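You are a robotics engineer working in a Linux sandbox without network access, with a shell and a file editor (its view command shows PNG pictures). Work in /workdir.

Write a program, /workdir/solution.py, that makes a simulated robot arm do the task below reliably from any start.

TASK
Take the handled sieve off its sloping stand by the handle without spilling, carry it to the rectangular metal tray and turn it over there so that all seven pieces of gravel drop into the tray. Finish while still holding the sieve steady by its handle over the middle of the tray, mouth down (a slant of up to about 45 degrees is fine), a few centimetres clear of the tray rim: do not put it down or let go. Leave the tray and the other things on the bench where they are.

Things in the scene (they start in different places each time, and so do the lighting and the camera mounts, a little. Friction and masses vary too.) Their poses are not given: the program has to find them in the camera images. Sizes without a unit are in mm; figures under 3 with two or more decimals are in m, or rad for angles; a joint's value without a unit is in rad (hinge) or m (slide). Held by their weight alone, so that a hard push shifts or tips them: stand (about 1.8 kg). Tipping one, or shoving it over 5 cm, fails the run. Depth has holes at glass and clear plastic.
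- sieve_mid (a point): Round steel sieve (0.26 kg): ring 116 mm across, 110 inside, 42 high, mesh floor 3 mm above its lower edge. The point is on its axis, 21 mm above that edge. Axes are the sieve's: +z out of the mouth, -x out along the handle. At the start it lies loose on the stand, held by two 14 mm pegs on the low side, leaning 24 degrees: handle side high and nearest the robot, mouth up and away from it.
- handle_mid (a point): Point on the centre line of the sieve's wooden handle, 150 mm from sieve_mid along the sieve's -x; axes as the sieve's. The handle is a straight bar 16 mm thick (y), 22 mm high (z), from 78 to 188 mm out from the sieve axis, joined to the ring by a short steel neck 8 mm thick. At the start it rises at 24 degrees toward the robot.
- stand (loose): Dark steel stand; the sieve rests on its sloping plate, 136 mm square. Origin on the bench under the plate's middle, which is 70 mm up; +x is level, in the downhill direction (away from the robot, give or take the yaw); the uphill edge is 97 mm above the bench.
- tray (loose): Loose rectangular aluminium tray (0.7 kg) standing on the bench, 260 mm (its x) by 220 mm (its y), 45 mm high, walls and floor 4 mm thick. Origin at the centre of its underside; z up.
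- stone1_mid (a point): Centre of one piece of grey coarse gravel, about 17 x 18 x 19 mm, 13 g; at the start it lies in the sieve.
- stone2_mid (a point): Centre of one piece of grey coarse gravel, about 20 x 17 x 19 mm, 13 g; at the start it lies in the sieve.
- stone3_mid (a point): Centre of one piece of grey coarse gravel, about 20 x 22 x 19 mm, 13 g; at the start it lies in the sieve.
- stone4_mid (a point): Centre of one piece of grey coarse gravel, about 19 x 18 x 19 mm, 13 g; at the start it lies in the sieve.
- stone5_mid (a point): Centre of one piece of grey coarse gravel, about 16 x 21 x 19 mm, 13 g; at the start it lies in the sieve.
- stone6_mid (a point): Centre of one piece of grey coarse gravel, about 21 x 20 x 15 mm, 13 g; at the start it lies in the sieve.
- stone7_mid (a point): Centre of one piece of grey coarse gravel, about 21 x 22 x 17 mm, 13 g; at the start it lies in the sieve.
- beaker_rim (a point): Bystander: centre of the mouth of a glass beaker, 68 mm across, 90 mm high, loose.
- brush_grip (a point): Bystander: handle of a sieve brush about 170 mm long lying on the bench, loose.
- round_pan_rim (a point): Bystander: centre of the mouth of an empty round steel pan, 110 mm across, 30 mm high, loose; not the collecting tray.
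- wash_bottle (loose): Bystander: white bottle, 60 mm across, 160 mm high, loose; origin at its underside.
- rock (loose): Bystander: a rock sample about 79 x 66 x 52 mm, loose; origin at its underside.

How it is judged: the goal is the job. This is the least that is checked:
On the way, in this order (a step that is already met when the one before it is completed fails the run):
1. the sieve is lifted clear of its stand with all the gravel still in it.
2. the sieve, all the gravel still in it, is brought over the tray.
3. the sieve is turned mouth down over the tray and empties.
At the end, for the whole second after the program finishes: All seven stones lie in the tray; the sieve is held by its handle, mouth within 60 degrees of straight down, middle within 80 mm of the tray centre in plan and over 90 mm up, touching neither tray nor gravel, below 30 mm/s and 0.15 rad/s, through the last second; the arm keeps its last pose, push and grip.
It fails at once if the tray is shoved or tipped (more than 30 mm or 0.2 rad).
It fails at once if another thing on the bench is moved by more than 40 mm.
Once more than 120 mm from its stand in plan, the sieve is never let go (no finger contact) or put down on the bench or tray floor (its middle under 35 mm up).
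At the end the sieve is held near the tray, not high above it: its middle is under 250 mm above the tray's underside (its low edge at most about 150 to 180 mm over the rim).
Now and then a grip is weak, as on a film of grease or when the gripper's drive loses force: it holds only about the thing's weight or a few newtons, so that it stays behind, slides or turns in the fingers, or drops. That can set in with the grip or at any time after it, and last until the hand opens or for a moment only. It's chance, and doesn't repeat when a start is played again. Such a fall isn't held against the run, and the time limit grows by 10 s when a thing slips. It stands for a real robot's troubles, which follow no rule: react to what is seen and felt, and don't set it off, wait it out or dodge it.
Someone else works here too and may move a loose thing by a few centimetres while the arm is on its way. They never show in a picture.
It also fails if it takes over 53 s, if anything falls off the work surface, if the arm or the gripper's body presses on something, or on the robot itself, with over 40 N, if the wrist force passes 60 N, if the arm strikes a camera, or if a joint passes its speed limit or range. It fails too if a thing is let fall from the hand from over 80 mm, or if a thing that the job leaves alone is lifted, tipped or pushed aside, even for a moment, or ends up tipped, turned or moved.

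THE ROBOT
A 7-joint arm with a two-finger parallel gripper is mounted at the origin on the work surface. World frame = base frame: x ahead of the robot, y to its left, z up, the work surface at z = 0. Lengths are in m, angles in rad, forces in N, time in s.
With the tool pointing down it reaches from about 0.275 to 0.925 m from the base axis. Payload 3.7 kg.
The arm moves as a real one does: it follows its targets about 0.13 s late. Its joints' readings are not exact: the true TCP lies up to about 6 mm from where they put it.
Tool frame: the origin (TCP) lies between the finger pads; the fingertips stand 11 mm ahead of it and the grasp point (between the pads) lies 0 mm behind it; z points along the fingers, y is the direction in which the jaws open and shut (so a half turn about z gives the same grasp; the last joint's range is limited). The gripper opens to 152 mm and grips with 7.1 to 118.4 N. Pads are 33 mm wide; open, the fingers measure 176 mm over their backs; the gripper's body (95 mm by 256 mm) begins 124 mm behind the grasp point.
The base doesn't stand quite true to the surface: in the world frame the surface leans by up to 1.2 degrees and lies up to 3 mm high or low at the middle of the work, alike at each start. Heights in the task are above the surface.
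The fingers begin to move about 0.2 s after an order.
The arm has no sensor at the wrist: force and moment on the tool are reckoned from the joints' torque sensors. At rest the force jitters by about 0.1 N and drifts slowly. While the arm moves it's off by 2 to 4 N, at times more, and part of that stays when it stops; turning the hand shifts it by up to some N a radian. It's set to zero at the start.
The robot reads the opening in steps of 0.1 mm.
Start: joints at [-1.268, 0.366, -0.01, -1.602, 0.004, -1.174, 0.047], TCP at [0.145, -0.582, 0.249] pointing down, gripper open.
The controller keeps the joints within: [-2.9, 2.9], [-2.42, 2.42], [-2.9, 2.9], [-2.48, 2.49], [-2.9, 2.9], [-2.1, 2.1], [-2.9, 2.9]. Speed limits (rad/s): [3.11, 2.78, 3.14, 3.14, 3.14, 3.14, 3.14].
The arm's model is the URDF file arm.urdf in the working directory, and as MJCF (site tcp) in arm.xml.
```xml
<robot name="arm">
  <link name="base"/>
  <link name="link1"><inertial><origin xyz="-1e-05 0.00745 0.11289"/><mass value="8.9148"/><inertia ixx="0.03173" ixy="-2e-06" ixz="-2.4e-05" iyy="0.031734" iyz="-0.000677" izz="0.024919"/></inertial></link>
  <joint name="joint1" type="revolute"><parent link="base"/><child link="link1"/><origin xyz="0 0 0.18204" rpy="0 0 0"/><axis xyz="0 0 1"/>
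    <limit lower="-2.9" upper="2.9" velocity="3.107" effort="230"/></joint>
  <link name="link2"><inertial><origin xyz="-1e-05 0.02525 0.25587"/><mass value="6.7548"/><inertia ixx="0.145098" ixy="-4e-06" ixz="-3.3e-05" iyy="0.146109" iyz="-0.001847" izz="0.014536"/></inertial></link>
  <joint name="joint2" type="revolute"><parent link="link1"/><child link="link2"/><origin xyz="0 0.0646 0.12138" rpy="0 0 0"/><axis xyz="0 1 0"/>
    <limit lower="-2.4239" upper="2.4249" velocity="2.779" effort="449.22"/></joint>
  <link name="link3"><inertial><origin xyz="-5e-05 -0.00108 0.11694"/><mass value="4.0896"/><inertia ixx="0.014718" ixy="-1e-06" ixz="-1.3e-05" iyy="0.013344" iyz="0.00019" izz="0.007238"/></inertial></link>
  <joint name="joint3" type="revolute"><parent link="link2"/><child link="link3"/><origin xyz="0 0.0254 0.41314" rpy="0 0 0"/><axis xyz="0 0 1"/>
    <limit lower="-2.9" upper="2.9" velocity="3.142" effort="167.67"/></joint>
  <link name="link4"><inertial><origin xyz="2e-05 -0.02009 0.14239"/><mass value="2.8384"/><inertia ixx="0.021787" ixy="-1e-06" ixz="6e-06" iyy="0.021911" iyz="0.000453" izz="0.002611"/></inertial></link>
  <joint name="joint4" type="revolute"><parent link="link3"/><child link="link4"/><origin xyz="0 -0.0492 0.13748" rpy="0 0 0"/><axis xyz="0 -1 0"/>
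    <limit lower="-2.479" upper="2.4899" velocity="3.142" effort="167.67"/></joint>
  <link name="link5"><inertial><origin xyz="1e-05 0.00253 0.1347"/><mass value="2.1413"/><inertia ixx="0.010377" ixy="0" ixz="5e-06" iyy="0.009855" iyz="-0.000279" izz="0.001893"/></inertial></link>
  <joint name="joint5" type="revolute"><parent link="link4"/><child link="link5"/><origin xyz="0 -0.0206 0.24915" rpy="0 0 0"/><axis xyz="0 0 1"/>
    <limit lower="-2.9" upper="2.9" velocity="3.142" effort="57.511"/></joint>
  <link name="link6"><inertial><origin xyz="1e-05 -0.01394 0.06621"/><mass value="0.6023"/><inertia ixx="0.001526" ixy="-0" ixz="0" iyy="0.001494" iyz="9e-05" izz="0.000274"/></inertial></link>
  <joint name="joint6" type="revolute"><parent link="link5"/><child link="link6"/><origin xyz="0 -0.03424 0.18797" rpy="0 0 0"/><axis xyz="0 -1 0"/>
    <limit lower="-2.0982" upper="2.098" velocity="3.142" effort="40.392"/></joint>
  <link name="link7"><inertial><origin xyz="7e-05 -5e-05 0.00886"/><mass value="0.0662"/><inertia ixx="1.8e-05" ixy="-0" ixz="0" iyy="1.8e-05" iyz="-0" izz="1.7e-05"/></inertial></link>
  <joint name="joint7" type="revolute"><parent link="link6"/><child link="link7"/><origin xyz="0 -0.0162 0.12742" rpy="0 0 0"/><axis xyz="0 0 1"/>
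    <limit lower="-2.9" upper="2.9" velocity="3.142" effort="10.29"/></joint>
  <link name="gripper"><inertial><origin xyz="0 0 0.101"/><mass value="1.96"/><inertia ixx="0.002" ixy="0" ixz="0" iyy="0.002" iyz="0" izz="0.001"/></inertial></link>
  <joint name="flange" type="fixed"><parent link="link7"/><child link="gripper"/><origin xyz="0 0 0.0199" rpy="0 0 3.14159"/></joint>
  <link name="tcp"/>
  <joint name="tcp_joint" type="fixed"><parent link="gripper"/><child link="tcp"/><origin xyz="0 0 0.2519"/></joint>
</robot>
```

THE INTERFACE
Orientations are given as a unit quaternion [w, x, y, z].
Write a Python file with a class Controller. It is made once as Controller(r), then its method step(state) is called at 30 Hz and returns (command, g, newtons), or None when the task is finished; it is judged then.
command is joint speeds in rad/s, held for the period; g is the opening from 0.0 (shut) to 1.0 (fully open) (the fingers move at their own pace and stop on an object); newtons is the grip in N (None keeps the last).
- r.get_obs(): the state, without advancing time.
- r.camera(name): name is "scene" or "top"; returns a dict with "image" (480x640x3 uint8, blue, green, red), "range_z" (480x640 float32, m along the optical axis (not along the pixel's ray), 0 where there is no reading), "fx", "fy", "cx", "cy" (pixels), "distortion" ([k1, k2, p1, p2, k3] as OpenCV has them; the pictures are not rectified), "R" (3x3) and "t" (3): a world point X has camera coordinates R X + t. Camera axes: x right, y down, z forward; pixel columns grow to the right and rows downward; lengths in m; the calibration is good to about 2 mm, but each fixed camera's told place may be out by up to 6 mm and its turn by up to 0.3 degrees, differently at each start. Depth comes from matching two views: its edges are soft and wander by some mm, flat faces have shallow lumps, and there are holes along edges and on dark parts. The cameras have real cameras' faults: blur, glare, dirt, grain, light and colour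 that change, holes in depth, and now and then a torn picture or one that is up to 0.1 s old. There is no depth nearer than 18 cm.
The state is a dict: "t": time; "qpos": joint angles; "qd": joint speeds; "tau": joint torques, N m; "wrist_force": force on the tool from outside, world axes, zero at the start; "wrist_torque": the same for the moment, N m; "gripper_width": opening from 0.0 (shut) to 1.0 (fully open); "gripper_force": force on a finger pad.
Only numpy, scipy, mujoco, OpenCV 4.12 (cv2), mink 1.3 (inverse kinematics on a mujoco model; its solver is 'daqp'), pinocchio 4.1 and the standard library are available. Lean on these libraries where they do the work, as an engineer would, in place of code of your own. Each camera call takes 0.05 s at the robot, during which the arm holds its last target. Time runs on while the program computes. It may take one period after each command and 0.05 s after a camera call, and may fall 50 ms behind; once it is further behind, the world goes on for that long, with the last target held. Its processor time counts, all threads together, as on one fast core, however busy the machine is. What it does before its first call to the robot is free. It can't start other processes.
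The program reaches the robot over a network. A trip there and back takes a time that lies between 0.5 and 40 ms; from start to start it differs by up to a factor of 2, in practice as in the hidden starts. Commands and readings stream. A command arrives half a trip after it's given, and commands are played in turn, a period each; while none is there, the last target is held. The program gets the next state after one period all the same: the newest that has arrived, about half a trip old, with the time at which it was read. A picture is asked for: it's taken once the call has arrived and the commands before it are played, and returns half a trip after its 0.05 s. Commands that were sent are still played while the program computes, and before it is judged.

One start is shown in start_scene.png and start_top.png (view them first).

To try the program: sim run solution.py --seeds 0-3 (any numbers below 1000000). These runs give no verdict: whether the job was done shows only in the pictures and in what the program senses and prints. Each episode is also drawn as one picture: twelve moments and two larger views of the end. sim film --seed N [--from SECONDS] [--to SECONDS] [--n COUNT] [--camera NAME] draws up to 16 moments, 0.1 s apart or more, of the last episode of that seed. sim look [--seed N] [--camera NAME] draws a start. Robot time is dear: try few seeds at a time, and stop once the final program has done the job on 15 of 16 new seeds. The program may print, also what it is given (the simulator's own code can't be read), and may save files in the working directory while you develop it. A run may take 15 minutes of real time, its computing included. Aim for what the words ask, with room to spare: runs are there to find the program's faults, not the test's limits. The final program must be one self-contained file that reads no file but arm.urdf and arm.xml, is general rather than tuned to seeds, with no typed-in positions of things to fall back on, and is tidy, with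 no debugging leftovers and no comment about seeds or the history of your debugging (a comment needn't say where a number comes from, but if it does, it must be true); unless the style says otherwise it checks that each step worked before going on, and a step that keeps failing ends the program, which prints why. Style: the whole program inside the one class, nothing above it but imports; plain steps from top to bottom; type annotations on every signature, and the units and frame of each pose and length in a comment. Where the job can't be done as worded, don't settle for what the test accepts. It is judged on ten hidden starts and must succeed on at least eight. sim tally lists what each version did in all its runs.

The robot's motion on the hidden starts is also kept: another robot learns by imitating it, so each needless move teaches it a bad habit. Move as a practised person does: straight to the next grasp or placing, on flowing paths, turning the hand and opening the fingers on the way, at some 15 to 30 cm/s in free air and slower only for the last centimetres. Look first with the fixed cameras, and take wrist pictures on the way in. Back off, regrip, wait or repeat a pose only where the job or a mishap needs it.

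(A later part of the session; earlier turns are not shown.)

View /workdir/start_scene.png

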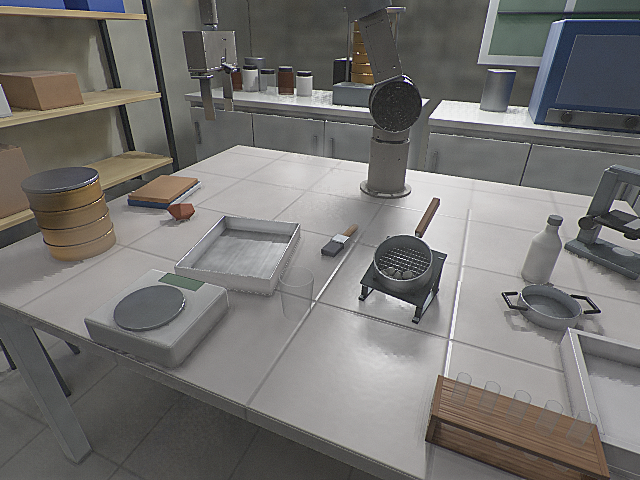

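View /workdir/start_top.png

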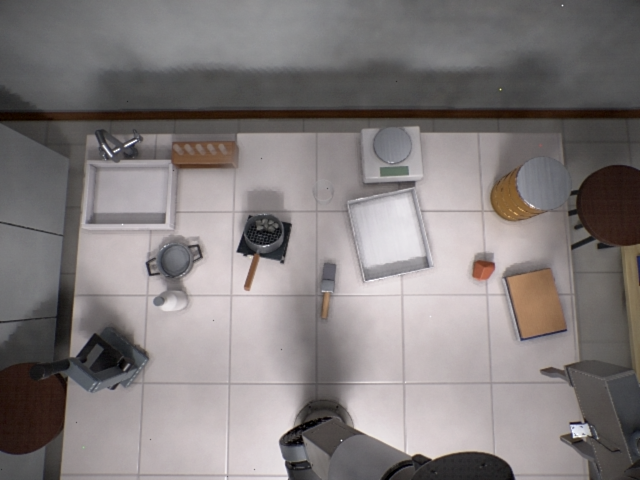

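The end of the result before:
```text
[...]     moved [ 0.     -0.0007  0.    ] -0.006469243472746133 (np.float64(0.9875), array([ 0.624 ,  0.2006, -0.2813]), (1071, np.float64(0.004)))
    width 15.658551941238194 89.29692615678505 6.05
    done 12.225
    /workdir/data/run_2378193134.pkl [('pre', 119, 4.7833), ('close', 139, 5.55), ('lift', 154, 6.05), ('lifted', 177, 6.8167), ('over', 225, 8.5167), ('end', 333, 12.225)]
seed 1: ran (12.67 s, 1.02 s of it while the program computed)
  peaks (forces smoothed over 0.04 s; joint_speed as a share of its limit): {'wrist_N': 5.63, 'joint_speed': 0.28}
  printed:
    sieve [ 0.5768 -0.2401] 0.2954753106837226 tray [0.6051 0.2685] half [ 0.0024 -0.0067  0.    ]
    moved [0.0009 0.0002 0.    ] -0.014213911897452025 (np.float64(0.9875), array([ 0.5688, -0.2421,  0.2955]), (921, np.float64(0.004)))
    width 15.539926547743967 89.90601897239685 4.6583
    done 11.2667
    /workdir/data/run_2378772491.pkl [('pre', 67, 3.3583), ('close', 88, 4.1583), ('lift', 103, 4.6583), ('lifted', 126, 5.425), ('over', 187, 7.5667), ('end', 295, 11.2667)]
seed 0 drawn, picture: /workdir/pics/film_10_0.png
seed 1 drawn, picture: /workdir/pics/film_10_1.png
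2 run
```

View /workdir/pics/film_10_0.png

View /workdir/pics/film_10_1.png

```bash
cd /workdir; python3 -c "import matplotlib; print(matplotlib.__version__)"; cat > dev/t.py <<'E'
import sys,pickle,numpy as np,mujoco,mink
np.set_printoptions(precision=2,suppress=True,linewidth=200,floatmode='fixed',sign=' ')
m=mujoco.MjModel.from_xml_path('arm.xml'); cfg=mink.Configuration(m)
d=pickle.load(open(sys.argv[1],'rb'));n={i:k for k,i,t in d['notes']}
a,b,st=[int(x) for x in sys.argv[2:5]]
for i,r in enumerate(d['rows']):
    if a<=i<b and (i%st==0 or i in n):
        cfg.update(r['target']);Tt=cfg.get_transform_frame_to_world('tcp','site').as_matrix()
        cfg.update(r['qpos']);T=cfg.get_transform_frame_to_world('tcp','site').as_matrix()
        print('%3d %5.2f'%(i,r['t']),(T[:3,3]*1000).round().astype(int),'lag%5.1f'%(1000*np.linalg.norm(Tt[:3,3]-T[:3,3])),'F',r['wrist_force'],'Mtool',T[:3,:3].T@r['wrist_torque'],'w%.1f f%.0f'%(r['gripper_width']*152,r['gripper_force']),'q',r['qpos'],'cpu%.0f'%(r['cpu']*1000),n.get(i,''))
E
python3 dev/t.py data/run_2378193134.pkl 0 400 4;python3 dev/t.py data/run_2378772491.pkl 60 400 5
```

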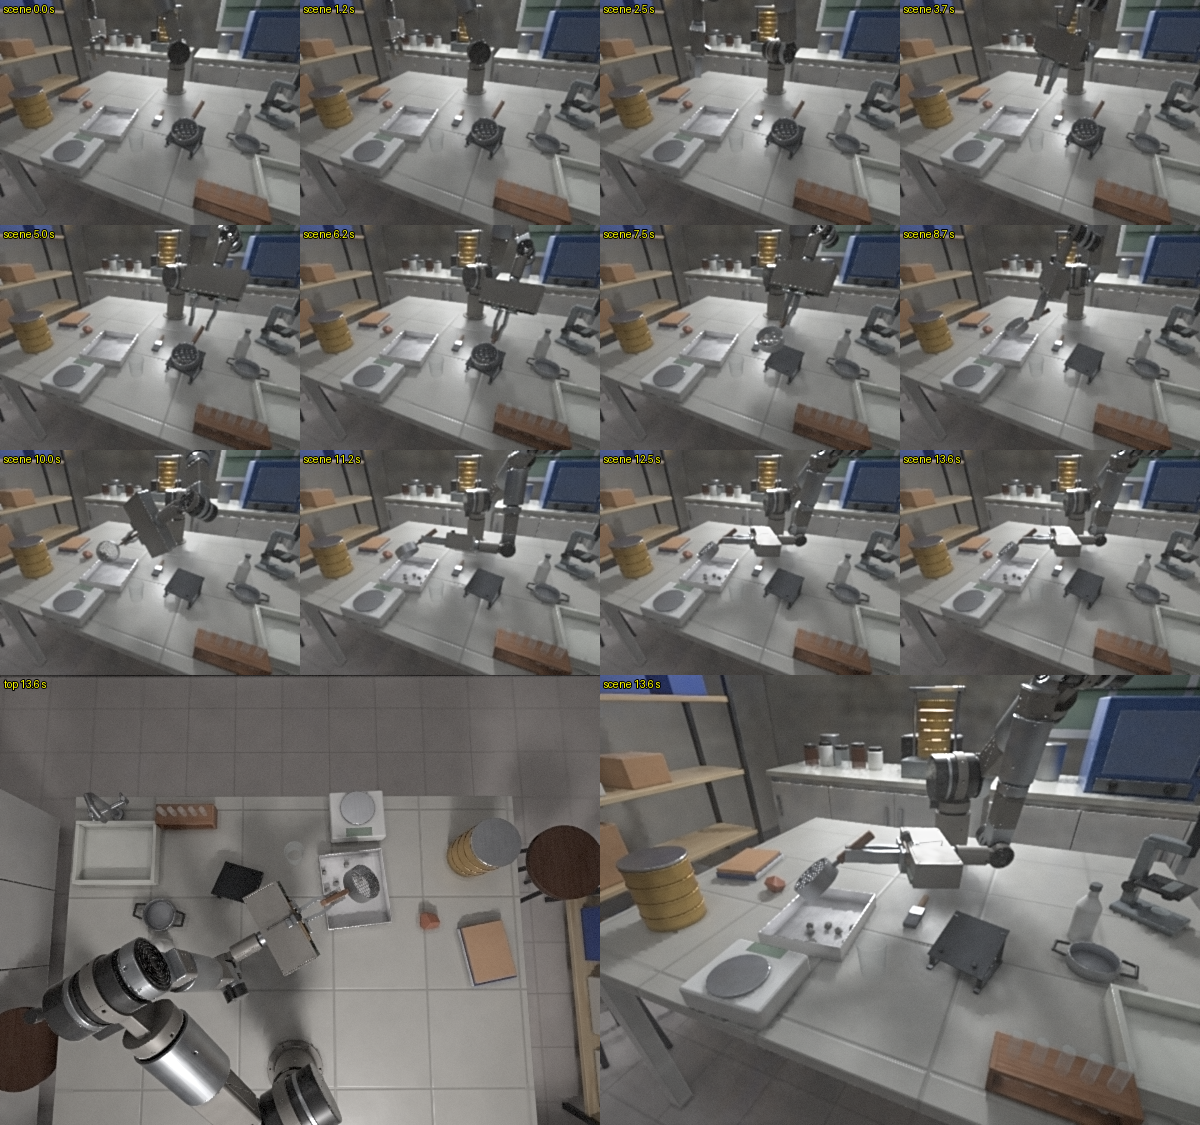

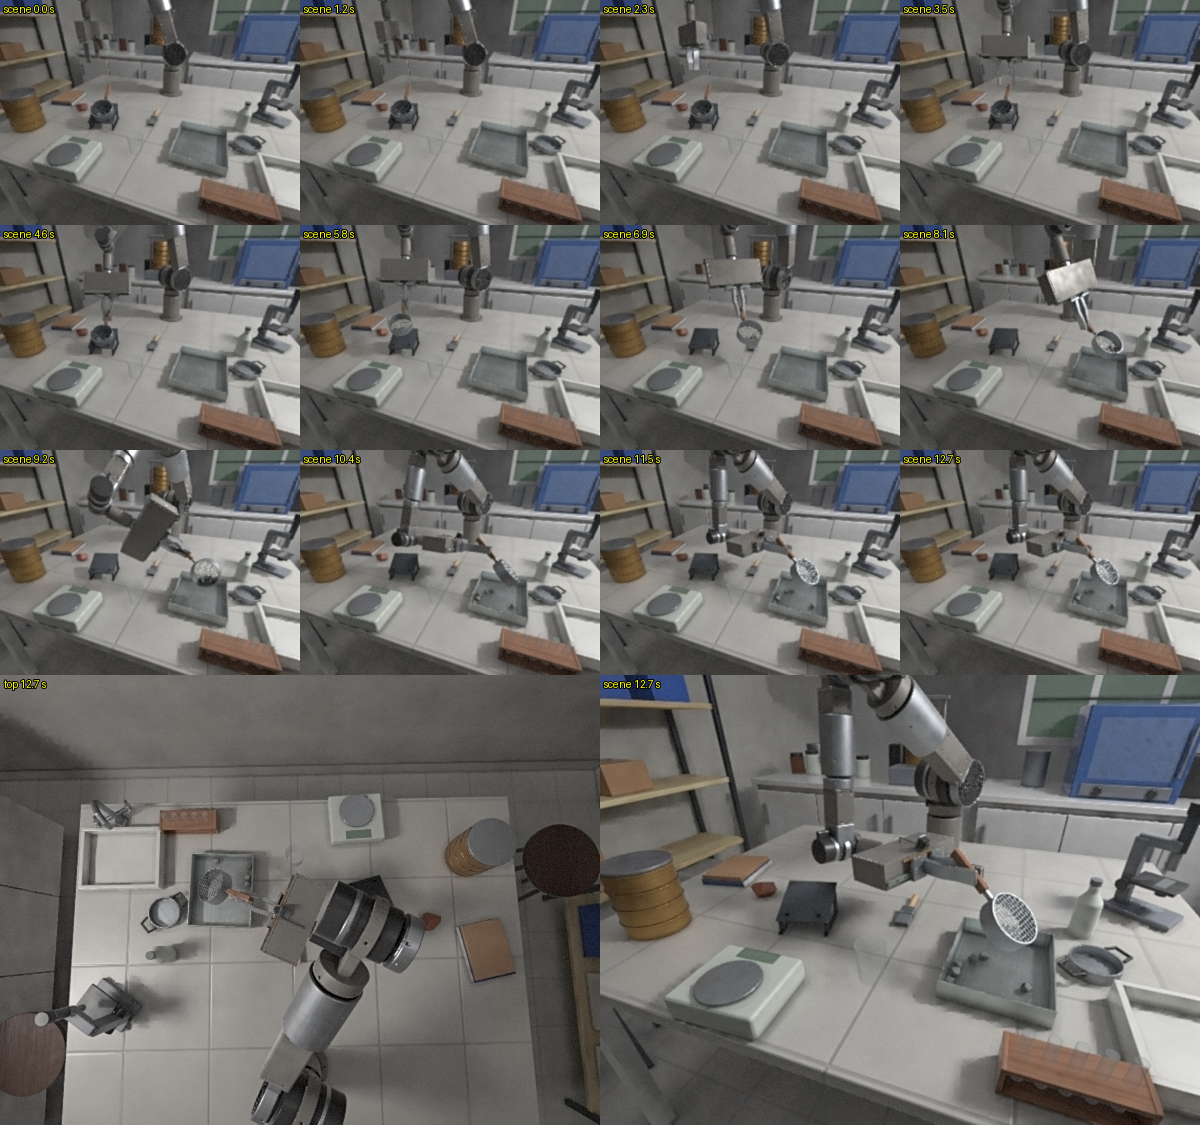

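```text
  0  0.00 [ 145 -582  249] lag  0.1 F [ 0.00  0.00  0.00] Mtool [ 0.00  0.00  0.00] w152.0 f0 q [-1.27  0.37 -0.01 -1.60  0.00 -1.17  0.05] cpu1794 
  4  0.95 [ 145 -582  249] lag  5.8 F [-0.02 -0.10 -0.05] Mtool [-0.01  0.01 -0.01] w152.0 f0 q [-1.27  0.37 -0.01 -1.60  0.00 -1.17  0.05] cpu1 
  8  1.08 [ 149 -581  249] lag 26.4 F [-2.20 -0.59 -0.54] Mtool [-0.26  0.02  0.05] w144.4 f0 q [-1.26  0.37 -0.01 -1.60  0.00 -1.17  0.05] cpu0 
 12  1.22 [ 168 -575  248] lag 43.7 F [-1.32 -0.73 -0.79] Mtool [-0.15  0.02 -0.01] w116.6 f0 q [-1.22  0.36 -0.01 -1.61 -0.01 -1.16  0.08] cpu0 
 16  1.35 [ 201 -562  247] lag 46.9 F [-1.53 -1.02 -0.44] Mtool [-0.23  0.04  0.04] w86.7 f0 q [-1.15  0.35 -0.01 -1.63 -0.03 -1.15  0.13] cpu0 
 20  1.48 [ 235 -546  246] lag 46.7 F [-1.11 -0.30 -1.10] Mtool [-0.15 -0.10  0.01] w71.2 f0 q [-1.07  0.35 -0.01 -1.65 -0.05 -1.13  0.18] cpu0 
 24  1.62 [ 269 -527  244] lag 46.8 F [-0.35 -0.21 -0.82] Mtool [ 0.04 -0.10  0.00] w70.1 f0 q [-0.99  0.34 -0.01 -1.67 -0.07 -1.11  0.24] cpu1 
 28  1.75 [ 301 -507  243] lag 47.2 F [-0.67  0.54 -2.17] Mtool [ 0.01 -0.30 -0.05] w70.0 f0 q [-0.92  0.33 -0.01 -1.69 -0.10 -1.10  0.29] cpu0 
 32  1.88 [ 331 -485  242] lag 47.6 F [-1.38  0.00 -1.72] Mtool [-0.07 -0.31 -0.04] w70.0 f0 q [-0.84  0.32 -0.01 -1.71 -0.12 -1.08  0.34] cpu0 
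 36  2.02 [ 361 -461  240] lag 47.2 F [-2.18  0.64 -1.58] Mtool [-0.11 -0.53 -0.08] w70.0 f0 q [-0.76  0.31 -0.01 -1.73 -0.14 -1.06  0.40] cpu0 
 40  2.15 [ 389 -435  239] lag 47.3 F [-1.96  0.63 -2.15] Mtool [-0.04 -0.56 -0.07] w70.0 f0 q [-0.69  0.31 -0.01 -1.75 -0.16 -1.04  0.45] cpu0 
 44  2.28 [ 416 -407  239] lag 47.4 F [-2.57  1.02 -1.15] Mtool [-0.04 -0.69 -0.10] w70.0 f0 q [-0.61  0.30 -0.01 -1.76 -0.19 -1.03  0.50] cpu0 
 48  2.42 [ 441 -378  238] lag 47.6 F [-2.24 -0.26 -1.61] Mtool [-0.10 -0.55 -0.05] w70.0 f0 q [-0.53  0.29 -0.01 -1.78 -0.21 -1.01  0.56] cpu0 
 52  2.55 [ 464 -347  237] lag 47.7 F [-1.63 -0.59 -1.35] Mtool [-0.01 -0.51 -0.02] w70.0 f0 q [-0.45  0.28 -0.00 -1.80 -0.23 -0.99  0.61] cpu0 
 56  2.68 [ 484 -314  236] lag 47.9 F [-2.36 -0.66 -1.98] Mtool [-0.12 -0.65 -0.04] w70.0 f0 q [-0.38  0.27 -0.00 -1.82 -0.25 -0.97  0.66] cpu0 
 60  2.82 [ 503 -280  236] lag 48.1 F [-2.49 -0.64 -1.08] Mtool [-0.12 -0.70 -0.04] w70.0 f0 q [-0.30  0.27 -0.00 -1.84 -0.28 -0.96  0.72] cpu0 
 64  2.95 [ 520 -245  235] lag 48.3 F [-1.69 -0.16 -0.66] Mtool [ 0.05 -0.71 -0.04] w70.0 f0 q [-0.22  0.26 -0.00 -1.86 -0.30 -0.94  0.77] cpu0 
 68  3.08 [ 534 -208  235] lag 48.6 F [-1.32 -0.35 -2.23] Mtool [ 0.04 -0.77 -0.04] w70.0 f0 q [-0.15  0.25 -0.00 -1.88 -0.32 -0.92  0.82] cpu0 
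 72  3.22 [ 546 -171  234] lag 48.8 F [-2.57 -0.83 -1.25] Mtool [-0.14 -0.88 -0.04] w70.0 f0 q [-0.07  0.24 -0.00 -1.90 -0.34 -0.90  0.88] cpu0 
 76  3.35 [ 555 -133  234] lag 49.1 F [-3.20 -1.29 -1.70] Mtool [-0.28 -1.01 -0.06] w70.0 f0 q [ 0.01  0.23  0.00 -1.92 -0.37 -0.89  0.93] cpu0 
 80  3.48 [562 -93 233] lag 49.3 F [-3.71  0.13 -1.19] Mtool [-0.14 -1.23 -0.12] w70.0 f0 q [ 0.09  0.22  0.00 -1.94 -0.39 -0.87  0.98] cpu0 
 84  3.62 [566 -54 233] lag 49.6 F [-3.10 -2.14 -3.39] Mtool [-0.45 -1.13 -0.06] w70.0 f0 q [ 0.16  0.22  0.00 -1.96 -0.41 -0.85  1.04] cpu0 
 88  3.75 [567 -14 233] lag 49.9 F [-3.45 -0.29 -3.35] Mtool [-0.21 -1.43 -0.13] w70.0 f0 q [ 0.24  0.21  0.00 -1.98 -0.43 -0.83  1.09] cpu0 
 92  3.88 [ 565   27  232] lag 50.1 F [-2.68 -1.43 -2.14] Mtool [-0.31 -1.20 -0.06] w70.0 f0 q [ 0.32  0.20  0.00 -2.00 -0.46 -0.82  1.14] cpu0 
 96  4.02 [ 560   67  232] lag 50.4 F [-3.59  0.48 -1.83] Mtool [-0.06 -1.47 -0.15] w70.0 f0 q [ 0.39  0.19  0.01 -2.02 -0.48 -0.80  1.20] cpu0 
100  4.15 [ 553  107  231] lag 50.7 F [-3.02 -0.15 -1.90] Mtool [-0.13 -1.41 -0.13] w70.0 f0 q [ 0.47  0.18  0.01 -2.04 -0.50 -0.78  1.25] cpu0 
104  4.28 [ 542  146  231] lag 50.5 F [-3.13 -1.21 -2.91] Mtool [-0.36 -1.49 -0.12] w70.0 f0 q [ 0.55  0.18  0.01 -2.06 -0.52 -0.76  1.30] cpu2 
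108  4.42 [ 529  184  230] lag 40.8 F [-4.28 -0.16 -2.75] Mtool [-0.30 -1.69 -0.15] w70.0 f0 q [ 0.62  0.17  0.01 -2.08 -0.55 -0.75  1.36] cpu0 
112  4.55 [ 516  216  227] lag 21.2 F [-4.93  0.21 -2.13] Mtool [-0.30 -1.71 -0.12] w70.0 f0 q [ 0.69  0.16  0.01 -2.09 -0.57 -0.72  1.40] cpu1 
116  4.68 [ 512  232  221] lag 24.0 F [-5.86  0.47 -0.55] Mtool [-0.28 -1.81 -0.16] w70.0 f0 q [ 0.71  0.17  0.01 -2.11 -0.59 -0.69  1.44] cpu4 
119  4.78 [ 513  233  209] lag 23.8 F [-4.50 -1.41 -1.57] Mtool [-0.45 -1.66 -0.16] w70.0 f0 q [ 0.72  0.19  0.00 -2.13 -0.61 -0.66  1.46] cpu78 pre
120  4.92 [ 514  230  192] lag 10.9 F [-3.93 -1.30 -4.20] Mtool [-0.38 -1.73 -0.15] w70.0 f0 q [ 0.72  0.21 -0.01 -2.14 -0.64 -0.64  1.48] cpu4 
124  5.05 [ 517  231  185] lag 18.6 F [-4.11 -1.10 -0.79] Mtool [-0.38 -1.58 -0.14] w70.0 f0 q [ 0.72  0.23 -0.01 -2.15 -0.65 -0.61  1.50] cpu0 
128  5.18 [ 519  231  170] lag 17.3 F [-5.59 -1.97 -1.18] Mtool [-0.54 -1.74 -0.15] w70.0 f0 q [ 0.72  0.25 -0.02 -2.16 -0.69 -0.58  1.53] cpu3 
132  5.32 [ 522  228  156] lag 13.2 F [-3.64 -1.14 -3.11] Mtool [-0.37 -1.66 -0.16] w70.0 f0 q [ 0.71  0.28 -0.02 -2.17 -0.72 -0.55  1.57] cpu0 
136  5.45 [ 525  227  145] lag  9.8 F [-4.07 -1.71 -1.70] Mtool [-0.45 -1.58 -0.12] w70.0 f0 q [ 0.70  0.30 -0.02 -2.18 -0.75 -0.53  1.60] cpu0 
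139  5.55 [ 526  226  139] lag  5.6 F [-3.70 -1.35 -2.31] Mtool [-0.39 -1.58 -0.12] w70.0 f0 q [ 0.70  0.31 -0.02 -2.19 -0.77 -0.51  1.62] cpu0 close
140  5.58 [ 527  226  137] lag  4.1 F [-4.02 -1.60 -2.66] Mtool [-0.45 -1.64 -0.12] w70.0 f0 q [ 0.70  0.31 -0.02 -2.19 -0.77 -0.51  1.62] cpu0 
144  5.72 [ 527  225  134] lag  0.8 F [-3.86 -1.78 -2.67] Mtool [-0.50 -1.61 -0.12] w70.0 f0 q [ 0.70  0.32 -0.02 -2.19 -0.79 -0.50  1.64] cpu0 
148  5.85 [ 528  225  133] lag  1.0 F [-3.87 -1.39 -2.33] Mtool [-0.43 -1.62 -0.12] w56.1 f0 q [ 0.70  0.32 -0.02 -2.19 -0.79 -0.50  1.64] cpu0 
152  5.98 [ 528  225  133] lag  1.0 F [-3.95 -1.55 -2.33] Mtool [-0.45 -1.62 -0.13] w27.2 f0 q [ 0.70  0.32 -0.02 -2.19 -0.79 -0.50  1.64] cpu0 
154  6.05 [ 528  226  134] lag  1.6 F [-3.38  3.02  2.35] Mtool [-0.29 -1.41 -0.18] w15.7 f89 q [ 0.70  0.32 -0.02 -2.19 -0.79 -0.50  1.64] cpu1 lift
156  6.12 [ 528  226  134] lag  1.4 F [-5.76  0.68  0.56] Mtool [-0.05 -1.71 -0.37] w15.7 f89 q [ 0.70  0.32 -0.02 -2.19 -0.79 -0.50  1.64] cpu0 
160  6.25 [ 528  226  134] lag  3.6 F [-7.22  2.33  1.70] Mtool [ 0.14 -2.07 -0.36] w15.7 f89 q [ 0.69  0.32 -0.02 -2.19 -0.79 -0.50  1.64] cpu0 
164  6.38 [ 529  223  133] lag 12.3 F [-3.49  4.98  7.32] Mtool [ 1.46 -0.78 -0.44] w15.7 f89 q [ 0.69  0.32 -0.02 -2.19 -0.79 -0.50  1.63] cpu0 
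168  6.52 [ 529  219  136] lag 20.9 F [-6.84  1.54 -6.33] Mtool [ 0.45 -3.25 -0.26] w15.7 f89 q [ 0.67  0.31 -0.01 -2.19 -0.76 -0.52  1.60] cpu2 
172  6.65 [ 534  217  149] lag 21.2 F [-3.93 -1.16 -5.72] Mtool [-0.39 -2.33 -0.14] w15.7 f89 q [ 0.66  0.29  0.00 -2.17 -0.73 -0.55  1.56] cpu0 
176  6.78 [ 538  218  164] lag 21.6 F [-4.70 -0.91 -5.99] Mtool [-0.37 -2.44 -0.19] w15.7 f89 q [ 0.65  0.27  0.01 -2.15 -0.70 -0.57  1.51] cpu2 
177  6.82 [ 538  217  168] lag 22.0 F [-4.87 -0.83 -6.46] Mtool [-0.37 -2.54 -0.21] w15.7 f89 q [ 0.65  0.27  0.02 -2.14 -0.69 -0.58  1.50] cpu27 lifted
180  7.02 [ 539  219  185] lag 15.3 F [-4.52 -0.61 -6.94] Mtool [-0.33 -2.49 -0.18] w15.7 f89 q [ 0.64  0.24  0.02 -2.12 -0.65 -0.62  1.46] cpu2 
184  7.15 [ 539  218  197] lag 16.4 F [-4.57 -0.69 -4.68] Mtool [-0.32 -2.34 -0.16] w15.7 f89 q [ 0.64  0.23  0.02 -2.11 -0.62 -0.65  1.43] cpu0 
188  7.28 [ 538  213  208] lag 31.9 F [-3.11  2.51 -4.47] Mtool [ 0.15 -2.25 -0.17] w15.7 f89 q [ 0.64  0.21  0.02 -2.10 -0.60 -0.67  1.42] cpu0 
192  7.42 [ 541  191  212] lag 37.5 F [-2.60 -0.41 -3.68] Mtool [-0.31 -1.98 -0.14] w15.7 f89 q [ 0.63  0.20 -0.00 -2.10 -0.60 -0.68  1.44] cpu1 
196  7.55 [ 541  161  210] lag 35.0 F [-3.00  0.50 -5.21] Mtool [-0.19 -2.21 -0.13] w15.7 f89 q [ 0.61  0.20 -0.02 -2.11 -0.60 -0.68  1.47] cpu0 
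200  7.68 [ 538  132  206] lag 32.8 F [-3.29  0.15 -5.36] Mtool [-0.28 -2.20 -0.11] w15.7 f89 q [ 0.57  0.19 -0.03 -2.12 -0.60 -0.69  1.50] cpu0 
204  7.82 [ 538  104  205] lag 32.4 F [-2.78 -0.91 -5.09] Mtool [-0.47 -2.00 -0.05] w15.7 f89 q [ 0.53  0.19 -0.04 -2.13 -0.60 -0.69  1.52] cpu1 
208  7.95 [ 538   76  203] lag 32.5 F [-3.49 -0.04 -5.41] Mtool [-0.41 -2.17 -0.12] w15.7 f89 q [ 0.49  0.19 -0.04 -2.14 -0.61 -0.70  1.54] cpu1 
212  8.08 [ 539   48  203] lag 32.9 F [-2.16  1.03 -5.29] Mtool [-0.16 -2.09 -0.10] w15.7 f89 q [ 0.45  0.19 -0.04 -2.14 -0.61 -0.70  1.56] cpu0 
216  8.22 [ 540   20  203] lag 33.4 F [-2.91  0.34 -4.72] Mtool [-0.35 -2.05 -0.08] w15.7 f89 q [ 0.40  0.19 -0.04 -2.14 -0.61 -0.70  1.58] cpu4 
220  8.35 [540  -9 202] lag 33.3 F [-2.07 -0.62 -4.18] Mtool [-0.39 -1.83 -0.03] w15.7 f89 q [ 0.35  0.19 -0.04 -2.14 -0.61 -0.71  1.59] cpu2 
224  8.48 [538 -39 199] lag 33.3 F [-1.70 -0.27 -5.34] Mtool [-0.31 -1.88 -0.02] w15.7 f89 q [ 0.29  0.20 -0.04 -2.14 -0.61 -0.71  1.60] cpu2 
225  8.52 [538 -46 199] lag 33.4 F [-1.98 -0.01 -5.08] Mtool [-0.32 -1.92 -0.03] w15.7 f89 q [ 0.28  0.20 -0.04 -2.13 -0.61 -0.71  1.60] cpu40 over
228  8.72 [542 -75 197] lag 24.5 F [-2.98  2.38 -5.08] Mtool [-0.27 -2.25 -0.05] w15.7 f89 q [ 0.22  0.22 -0.04 -2.12 -0.61 -0.72  1.61] cpu1 
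232  8.86 [545 -97 197] lag 17.8 F [-1.48 -0.39 -4.39] Mtool [-0.20 -1.77 -0.03] w15.7 f89 q [ 0.19  0.24 -0.04 -2.10 -0.61 -0.73  1.61] cpu4 
236  8.99 [ 546 -120  198] lag  6.8 F [-2.69 -3.04 -4.47] Mtool [-0.40 -1.61 -0.01] w15.7 f89 q [ 0.15  0.27 -0.03 -2.06 -0.61 -0.79  1.57] cpu3 
240  9.12 [ 547 -125  198] lag  9.4 F [-2.98 -0.75 -4.87] Mtool [ 0.08 -1.88 -0.08] w15.7 f89 q [ 0.14  0.31  0.00 -1.99 -0.61 -0.90  1.48] cpu2 
244  9.26 [ 547 -129  197] lag 11.4 F [-2.67 -1.01 -3.81] Mtool [ 0.58 -1.67 -0.12] w15.7 f89 q [ 0.14  0.37  0.02 -1.92 -0.60 -1.01  1.39] cpu0 
248  9.39 [ 545 -129  195] lag 10.7 F [-3.13  0.33 -6.23] Mtool [ 1.22 -1.86 -0.20] w15.7 f89 q [ 0.16  0.43  0.03 -1.86 -0.61 -1.12  1.30] cpu2 
252  9.53 [ 546 -129  195] lag 10.1 F [-2.62 -1.60 -5.55] Mtool [ 1.39 -1.36 -0.16] w15.7 f89 q [ 0.18  0.50  0.03 -1.81 -0.62 -1.22  1.21] cpu0 
256  9.66 [ 546 -127  194] lag  7.8 F [-4.21 -2.67 -4.75] Mtool [ 1.49 -1.26 -0.22] w15.7 f89 q [ 0.21  0.56  0.03 -1.76 -0.64 -1.30  1.12] cpu0 
260  9.79 [ 547 -125  193] lag  5.0 F [-4.42 -2.24 -4.89] Mtool [ 1.87 -1.05 -0.26] w15.7 f89 q [ 0.24  0.62  0.03 -1.72 -0.67 -1.38  1.04] cpu1 
264  9.93 [ 548 -126  192] lag  4.9 F [-4.51 -2.76 -2.60] Mtool [ 1.91 -0.74 -0.26] w15.7 f89 q [ 0.26  0.67  0.02 -1.70 -0.70 -1.44  0.96] cpu1 
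268 10.06 [ 548 -127  192] lag  5.0 F [-5.23 -1.83 -3.75] Mtool [ 2.41 -0.59 -0.35] w15.7 f89 q [ 0.29  0.72  0.01 -1.68 -0.74 -1.50  0.88] cpu0 
272 10.19 [ 548 -127  192] lag  4.9 F [-5.60 -2.52 -3.96] Mtool [ 2.60 -0.28 -0.36] w15.7 f89 q [ 0.32  0.77  0.01 -1.68 -0.78 -1.54  0.80] cpu0 
276 10.32 [ 552 -127  192] lag  3.6 F [-4.35 -2.67 -2.40] Mtool [ 2.48  0.20 -0.35] w15.7 f89 q [ 0.35  0.81 -0.00 -1.68 -0.82 -1.58  0.72] cpu1 
280 10.46 [ 554 -127  193] lag  3.9 F [-5.31 -2.19 -3.71] Mtool [ 2.83  0.44 -0.34] w15.7 f89 q [ 0.37  0.85 -0.01 -1.70 -0.87 -1.60  0.65] cpu1 
284 10.59 [ 554 -128  194] lag  3.9 F [-5.13 -2.99 -2.33] Mtool [ 2.65  0.72 -0.38] w15.5 f90 q [ 0.40  0.88 -0.01 -1.73 -0.92 -1.62  0.58] cpu0 
288 10.72 [ 554 -129  195] lag  3.9 F [-5.27 -3.47 -0.95] Mtool [ 2.40  0.88 -0.36] w15.5 f90 q [ 0.42  0.91 -0.02 -1.77 -0.98 -1.63  0.52] cpu0 
292 10.86 [ 555 -129  197] lag  3.9 F [-5.72 -3.16 -0.87] Mtool [ 2.43  1.11 -0.39] w15.5 f90 q [ 0.45  0.93 -0.02 -1.82 -1.03 -1.63  0.46] cpu1 
296 10.99 [ 555 -130  199] lag  3.4 F [-4.61 -3.68 -1.65] Mtool [ 2.21  1.64 -0.26] w15.5 f90 q [ 0.47  0.95 -0.03 -1.88 -1.10 -1.63  0.40] cpu2 
300 11.12 [ 555 -131  203] lag  3.8 F [-5.57 -5.25 -0.43] Mtool [ 2.08  1.50 -0.30] w15.5 f90 q [ 0.49  0.96 -0.03 -1.95 -1.16 -1.63  0.35] cpu2 
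304 11.26 [ 556 -131  204] lag  3.8 F [-5.87 -4.88 -0.74] Mtool [ 2.02  1.88 -0.31] w15.5 f90 q [ 0.51  0.97 -0.04 -2.02 -1.23 -1.62  0.31] cpu2 
308 11.39 [ 557 -131  205] lag  3.8 F [-4.95 -4.16  0.03] Mtool [ 1.66  2.06 -0.27] w15.5 f90 q [ 0.53  0.98 -0.05 -2.11 -1.31 -1.61  0.27] cpu0 
312 11.53 [ 558 -132  207] lag  4.3 F [-4.12 -3.99  0.46] Mtool [ 1.30  2.23 -0.24] w15.5 f90 q [ 0.54  0.98 -0.05 -2.19 -1.40 -1.60  0.24] cpu0 
316 11.66 [ 559 -132  207] lag  5.1 F [-4.08 -4.52  1.40] Mtool [ 1.04  2.23 -0.23] w15.5 f90 q [ 0.54  0.98 -0.06 -2.27 -1.49 -1.59  0.21] cpu0 
320 11.79 [ 558 -133  207] lag  4.9 F [-2.90 -5.04  1.43] Mtool [ 0.72  2.29 -0.20] w15.5 f90 q [ 0.54  0.98 -0.06 -2.32 -1.54 -1.59  0.19] cpu0 
324 11.93 [ 558 -132  206] lag  3.7 F [-1.80 -4.96  1.29] Mtool [ 0.53  2.35 -0.20] w15.5 f90 q [ 0.54  0.98 -0.06 -2.34 -1.56 -1.59  0.18] cpu0 
328 12.06 [ 558 -130  205] lag  1.9 F [-1.75 -5.05  0.81] Mtool [ 0.52  2.44 -0.15] w15.5 f90 q [ 0.54  0.98 -0.06 -2.34 -1.56 -1.59  0.18] cpu0 
332 12.19 [ 557 -129  205] lag  1.2 F [-1.74 -5.12  0.82] Mtool [ 0.53  2.45 -0.15] w15.5 f90 q [ 0.55  0.98 -0.06 -2.34 -1.56 -1.59  0.18] cpu0 
333 12.22 [ 557 -129  205] lag  1.2 F [-1.86 -4.99  0.97] Mtool [ 0.52  2.41 -0.17] w15.5 f90 q [ 0.55  0.98 -0.06 -2.34 -1.56 -1.59  0.18] cpu31 end
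 60  3.12 [ 452 -292  227] lag 23.6 F [ 0.37  5.95  1.31] Mtool [ 0.25 -0.74 -0.39] w70.0 f0 q [-0.81  0.16  0.01 -1.98  0.50 -0.85 -1.35] cpu0 
 65  3.29 [ 461 -281  218] lag 25.9 F [-0.22  4.72  2.75] Mtool [ 0.15 -0.72 -0.34] w70.0 f0 q [-0.78  0.17  0.01 -2.00  0.53 -0.81 -1.40] cpu1 
 67  3.36 [ 463 -279  210] lag 25.8 F [-0.96  5.07  2.07] Mtool [ 0.14 -0.77 -0.40] w70.0 f0 q [-0.78  0.18  0.01 -2.01  0.54 -0.80 -1.42] cpu98 pre
 70  3.56 [ 466 -276  189] lag 16.0 F [ 0.34  5.62  1.07] Mtool [ 0.20 -0.90 -0.45] w70.0 f0 q [-0.77  0.21  0.01 -2.02  0.56 -0.76 -1.44] cpu3 
 75  3.73 [ 470 -274  175] lag 16.3 F [ 0.17  5.33 -0.04] Mtool [ 0.16 -0.92 -0.42] w70.0 f0 q [-0.77  0.23  0.01 -2.04  0.58 -0.73 -1.46] cpu1 
 80  3.89 [ 474 -270  158] lag 12.5 F [-0.71  5.36  1.11] Mtool [ 0.15 -0.81 -0.45] w70.0 f0 q [-0.75  0.26  0.01 -2.05  0.60 -0.69 -1.48] cpu0 
 85  4.06 [ 477 -269  145] lag  9.9 F [-0.83  5.07  0.61] Mtool [ 0.14 -0.86 -0.42] w70.0 f0 q [-0.75  0.28  0.01 -2.06  0.63 -0.66 -1.50] cpu0 
 88  4.16 [ 478 -269  139] lag  5.6 F [-0.34  5.15  0.07] Mtool [ 0.15 -0.90 -0.42] w70.0 f0 q [-0.75  0.29  0.01 -2.07  0.64 -0.65 -1.51] cpu0 close
 90  4.22 [ 479 -268  135] lag  2.7 F [-0.32  4.68 -0.37] Mtool [ 0.13 -0.92 -0.36] w70.0 f0 q [-0.75  0.30  0.01 -2.07  0.64 -0.64 -1.52] cpu0 
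 95  4.39 [ 479 -269  133] lag  0.8 F [-1.11  5.03  0.33] Mtool [ 0.14 -0.89 -0.41] w67.4 f0 q [-0.75  0.30  0.01 -2.07  0.65 -0.64 -1.52] cpu0 
100  4.56 [ 479 -269  133] lag  1.0 F [-1.07  4.88  0.11] Mtool [ 0.14 -0.90 -0.39] w34.6 f0 q [-0.75  0.30  0.01 -2.07  0.65 -0.64 -1.52] cpu0 
103  4.66 [ 479 -269  133] lag  1.1 F [-3.89  1.77  2.86] Mtool [-0.17 -1.44 -0.45] w15.5 f90 q [-0.75  0.30  0.01 -2.07  0.65 -0.63 -1.52] cpu2 lift
105  4.72 [ 479 -269  133] lag  1.0 F [-3.00  3.08  1.60] Mtool [-0.30 -1.29 -0.38] w15.5 f90 q [-0.75  0.30  0.01 -2.07  0.65 -0.63 -1.52] cpu0 
110  4.89 [ 480 -269  133] lag  5.5 F [-5.30  0.59  2.02] Mtool [-0.74 -1.85 -0.20] w15.5 f90 q [-0.74  0.30  0.01 -2.07  0.65 -0.63 -1.52] cpu0 
115  5.06 [ 480 -266  134] lag 17.1 F [-2.29  0.87 -2.18] Mtool [-1.08 -1.79 -0.18] w15.5 f90 q [-0.73  0.30  0.00 -2.07  0.64 -0.64 -1.50] cpu0 
120  5.22 [ 484 -263  147] lag 19.0 F [ 0.09  5.75 -3.21] Mtool [ 0.15 -1.69 -0.46] w15.5 f90 q [-0.72  0.28 -0.00 -2.05  0.62 -0.67 -1.46] cpu3 
125  5.39 [ 490 -263  166] lag 18.9 F [ 0.21  4.56 -3.01] Mtool [ 0.10 -1.64 -0.38] w15.5 f90 q [-0.70  0.26 -0.01 -2.03  0.59 -0.70 -1.42] cpu0 
126  5.42 [ 490 -264  170] lag 18.9 F [-0.23  4.14 -2.99] Mtool [ 0.10 -1.65 -0.33] w15.5 f90 q [-0.70  0.25 -0.01 -2.02  0.58 -0.71 -1.41] cpu32 lifted
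130  5.67 [ 491 -265  190] lag 14.3 F [-1.22  4.08 -4.75] Mtool [ 0.11 -1.90 -0.35] w15.5 f90 q [-0.70  0.23 -0.01 -2.00  0.56 -0.74 -1.38] cpu2 
135  5.83 [ 490 -261  204] lag 24.8 F [-0.15  2.45 -2.18] Mtool [-0.13 -1.68 -0.30] w15.5 f90 q [-0.69  0.21 -0.01 -1.99  0.54 -0.77 -1.35] cpu0 
140  6.00 [ 497 -241  214] lag 38.7 F [-0.70  1.25 -0.90] Mtool [-0.33 -1.46 -0.28] w15.5 f90 q [-0.67  0.18  0.00 -1.99  0.53 -0.78 -1.35] cpu2 
145  6.17 [ 500 -202  210] lag 34.4 F [-1.68  4.06 -3.21] Mtool [ 0.22 -1.72 -0.31] w15.5 f90 q [-0.63  0.17  0.02 -2.02  0.53 -0.78 -1.37] cpu0 
150  6.33 [ 503 -166  207] lag 33.4 F [-1.56  4.67 -3.35] Mtool [ 0.16 -1.73 -0.39] w15.5 f90 q [-0.57  0.16  0.03 -2.04  0.53 -0.78 -1.39] cpu0 
155  6.50 [ 507 -132  206] lag 33.9 F [ 0.33  3.50 -3.07] Mtool [ 0.10 -1.72 -0.27] w15.5 f90 q [-0.52  0.15  0.03 -2.05  0.53 -0.78 -1.40] cpu2 
160  6.67 [512 -96 204] lag 34.3 F [-0.83  4.88 -2.19] Mtool [ 0.12 -1.64 -0.41] w15.5 f90 q [-0.45  0.15  0.04 -2.05  0.53 -0.78 -1.41] cpu0 
165  6.83 [517 -60 204] lag 34.7 F [-0.99  5.46 -3.26] Mtool [ 0.15 -1.71 -0.44] w15.5 f90 q [-0.39  0.15  0.04 -2.05  0.53 -0.78 -1.41] cpu0 
170  7.00 [520 -24 204] lag 35.1 F [ 1.00  4.15 -1.40] Mtool [ 0.01 -1.51 -0.27] w15.5 f90 q [-0.32  0.15  0.04 -2.05  0.53 -0.78 -1.41] cpu0 
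175  7.17 [ 523   14  201] lag 35.9 F [-2.02  4.59 -3.98] Mtool [ 0.17 -1.80 -0.39] w15.5 f90 q [-0.25  0.16  0.04 -2.05  0.53 -0.78 -1.41] cpu0 
180  7.33 [ 530   50  200] lag 36.5 F [-1.95  4.39 -2.42] Mtool [ 0.13 -1.65 -0.40] w15.5 f90 q [-0.18  0.18  0.04 -2.03  0.53 -0.78 -1.41] cpu0 
185  7.50 [ 538   87  199] lag 36.8 F [-2.30  4.95 -2.65] Mtool [ 0.15 -1.69 -0.45] w15.5 f90 q [-0.11  0.20  0.04 -2.01  0.53 -0.78 -1.41] cpu0 
187  7.57 [ 542  102  199] lag 36.8 F [-1.93  4.56 -2.61] Mtool [ 0.14 -1.69 -0.39] w15.5 f90 q [-0.08  0.21  0.04 -2.00  0.53 -0.78 -1.41] cpu38 over
190  7.77 [ 551  132  198] lag 26.3 F [-2.29  1.88 -2.00] Mtool [ 0.06 -2.04 -0.31] w15.5 f90 q [-0.02  0.23  0.05 -1.97  0.53 -0.78 -1.41] cpu3 
195  7.93 [ 558  161  197] lag 14.7 F [-1.46  4.04 -2.77] Mtool [ 0.04 -1.62 -0.27] w15.5 f90 q [ 0.02  0.26  0.05 -1.93  0.53 -0.81 -1.39] cpu2 
200  8.10 [ 560  179  195] lag  5.2 F [-1.07  2.90 -1.82] Mtool [-0.47 -1.74 -0.27] w15.5 f90 q [ 0.04  0.32  0.04 -1.85  0.53 -0.91 -1.32] cpu0 
205  8.27 [ 559  184  194] lag  8.0 F [-1.64  4.77 -2.54] Mtool [-0.79 -1.52 -0.27] w15.5 f90 q [ 0.02  0.40  0.02 -1.75  0.54 -1.06 -1.22] cpu2 
210  8.43 [ 559  184  193] lag  7.6 F [-0.29  4.07 -3.37] Mtool [-1.40 -1.39 -0.14] w15.5 f90 q [-0.01  0.48  0.02 -1.67  0.57 -1.20 -1.11] cpu0 
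215  8.60 [ 560  183  192] lag  6.1 F [ 0.13  4.27 -2.41] Mtool [-1.83 -1.03 -0.16] w15.5 f90 q [-0.05  0.55  0.02 -1.59  0.61 -1.32 -1.01] cpu1 
220  8.77 [ 560  182  191] lag  4.3 F [ 1.38  4.60 -2.99] Mtool [-2.17 -0.74 -0.12] w15.5 f90 q [-0.09  0.62  0.02 -1.53  0.65 -1.43 -0.90] cpu0 
225  8.93 [ 560  182  191] lag  3.6 F [ 1.07  3.05 -3.64] Mtool [-2.61 -0.32  0.01] w15.5 f90 q [-0.12  0.69  0.02 -1.49  0.70 -1.52 -0.79] cpu0 
230  9.10 [ 560  183  190] lag  4.1 F [ 2.25  1.76 -4.08] Mtool [-2.86  0.24  0.10] w15.5 f90 q [-0.16  0.75  0.03 -1.46  0.76 -1.59 -0.69] cpu1 
235  9.27 [ 560  184  190] lag  4.8 F [ 1.84  2.73 -5.21] Mtool [-2.95  0.59  0.14] w15.5 f90 q [-0.20  0.81  0.03 -1.45  0.82 -1.64 -0.59] cpu0 
240  9.43 [ 564  184  191] lag  3.4 F [ 2.94  1.30 -5.12] Mtool [-2.92  1.26  0.20] w15.5 f90 q [-0.23  0.86  0.03 -1.45  0.88 -1.68 -0.49] cpu0 
245  9.60 [ 565  185  192] lag  3.8 F [ 2.18  2.17 -5.36] Mtool [-2.84  1.49  0.11] w15.5 f90 q [-0.26  0.89  0.03 -1.48  0.95 -1.71 -0.39] cpu2 
250  9.77 [ 565  186  193] lag  4.1 F [ 0.61  1.22 -4.93] Mtool [-2.62  1.88  0.18] w15.5 f90 q [-0.30  0.92  0.03 -1.52  1.03 -1.72 -0.30] cpu2 
255  9.93 [ 565  188  195] lag  4.1 F [ 1.12  0.35 -7.19] Mtool [-2.33  2.30  0.26] w15.5 f90 q [-0.33  0.95  0.03 -1.59  1.10 -1.72 -0.22] cpu0 
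260 10.10 [ 564  189  200] lag  4.2 F [ 1.42  0.37 -6.20] Mtool [-1.89  2.53  0.10] w15.5 f90 q [-0.36  0.96  0.03 -1.66  1.17 -1.72 -0.14] cpu0 
265 10.27 [ 565  191  202] lag  4.7 F [ 1.30 -0.23 -7.79] Mtool [-1.52  2.98  0.10] w15.5 f90 q [-0.39  0.97  0.03 -1.75  1.25 -1.70 -0.08] cpu0 
270 10.43 [ 566  192  204] lag  5.2 F [ 0.50  0.49 -7.23] Mtool [-1.09  3.09  0.07] w15.5 f90 q [-0.42  0.97  0.03 -1.85  1.33 -1.68 -0.02] cpu2 
275 10.60 [ 567  193  205] lag  5.8 F [ 0.49  1.05 -8.67] Mtool [-0.60  3.21 -0.01] w15.5 f90 q [-0.44  0.97  0.03 -1.95  1.42 -1.65  0.04] cpu0 
280 10.77 [ 566  194  203] lag  6.7 F [-1.44  0.20 -8.06] Mtool [-0.30  3.38 -0.01] w15.5 f90 q [-0.46  0.97  0.03 -2.04  1.50 -1.63  0.07] cpu1 
285 10.93 [ 567  193  202] lag  5.6 F [-0.50  0.88 -8.34] Mtool [-0.06  3.35 -0.06] w15.5 f90 q [-0.47  0.97  0.03 -2.08  1.53 -1.62  0.09] cpu0 
290 11.10 [ 569  190  204] lag  2.4 F [-0.22  1.46 -8.39] Mtool [ 0.01  3.26 -0.04] w15.5 f90 q [-0.47  0.97  0.03 -2.08  1.54 -1.62  0.09] cpu0 
295 11.27 [ 569  189  204] lag  0.9 F [-0.47  0.74 -8.53] Mtool [-0.01  3.32 -0.05] w15.5 f90 q [-0.47  0.96  0.03 -2.09  1.54 -1.62  0.09] cpu31 end
Traceback (most recent call last):
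  File "<string>", line 1, in <module>
    import matplotlib; print(matplotlib.__version__)
    ^^^^^^^^^^^^^^^^^
ModuleNotFoundError: No module named 'matplotlib'
```

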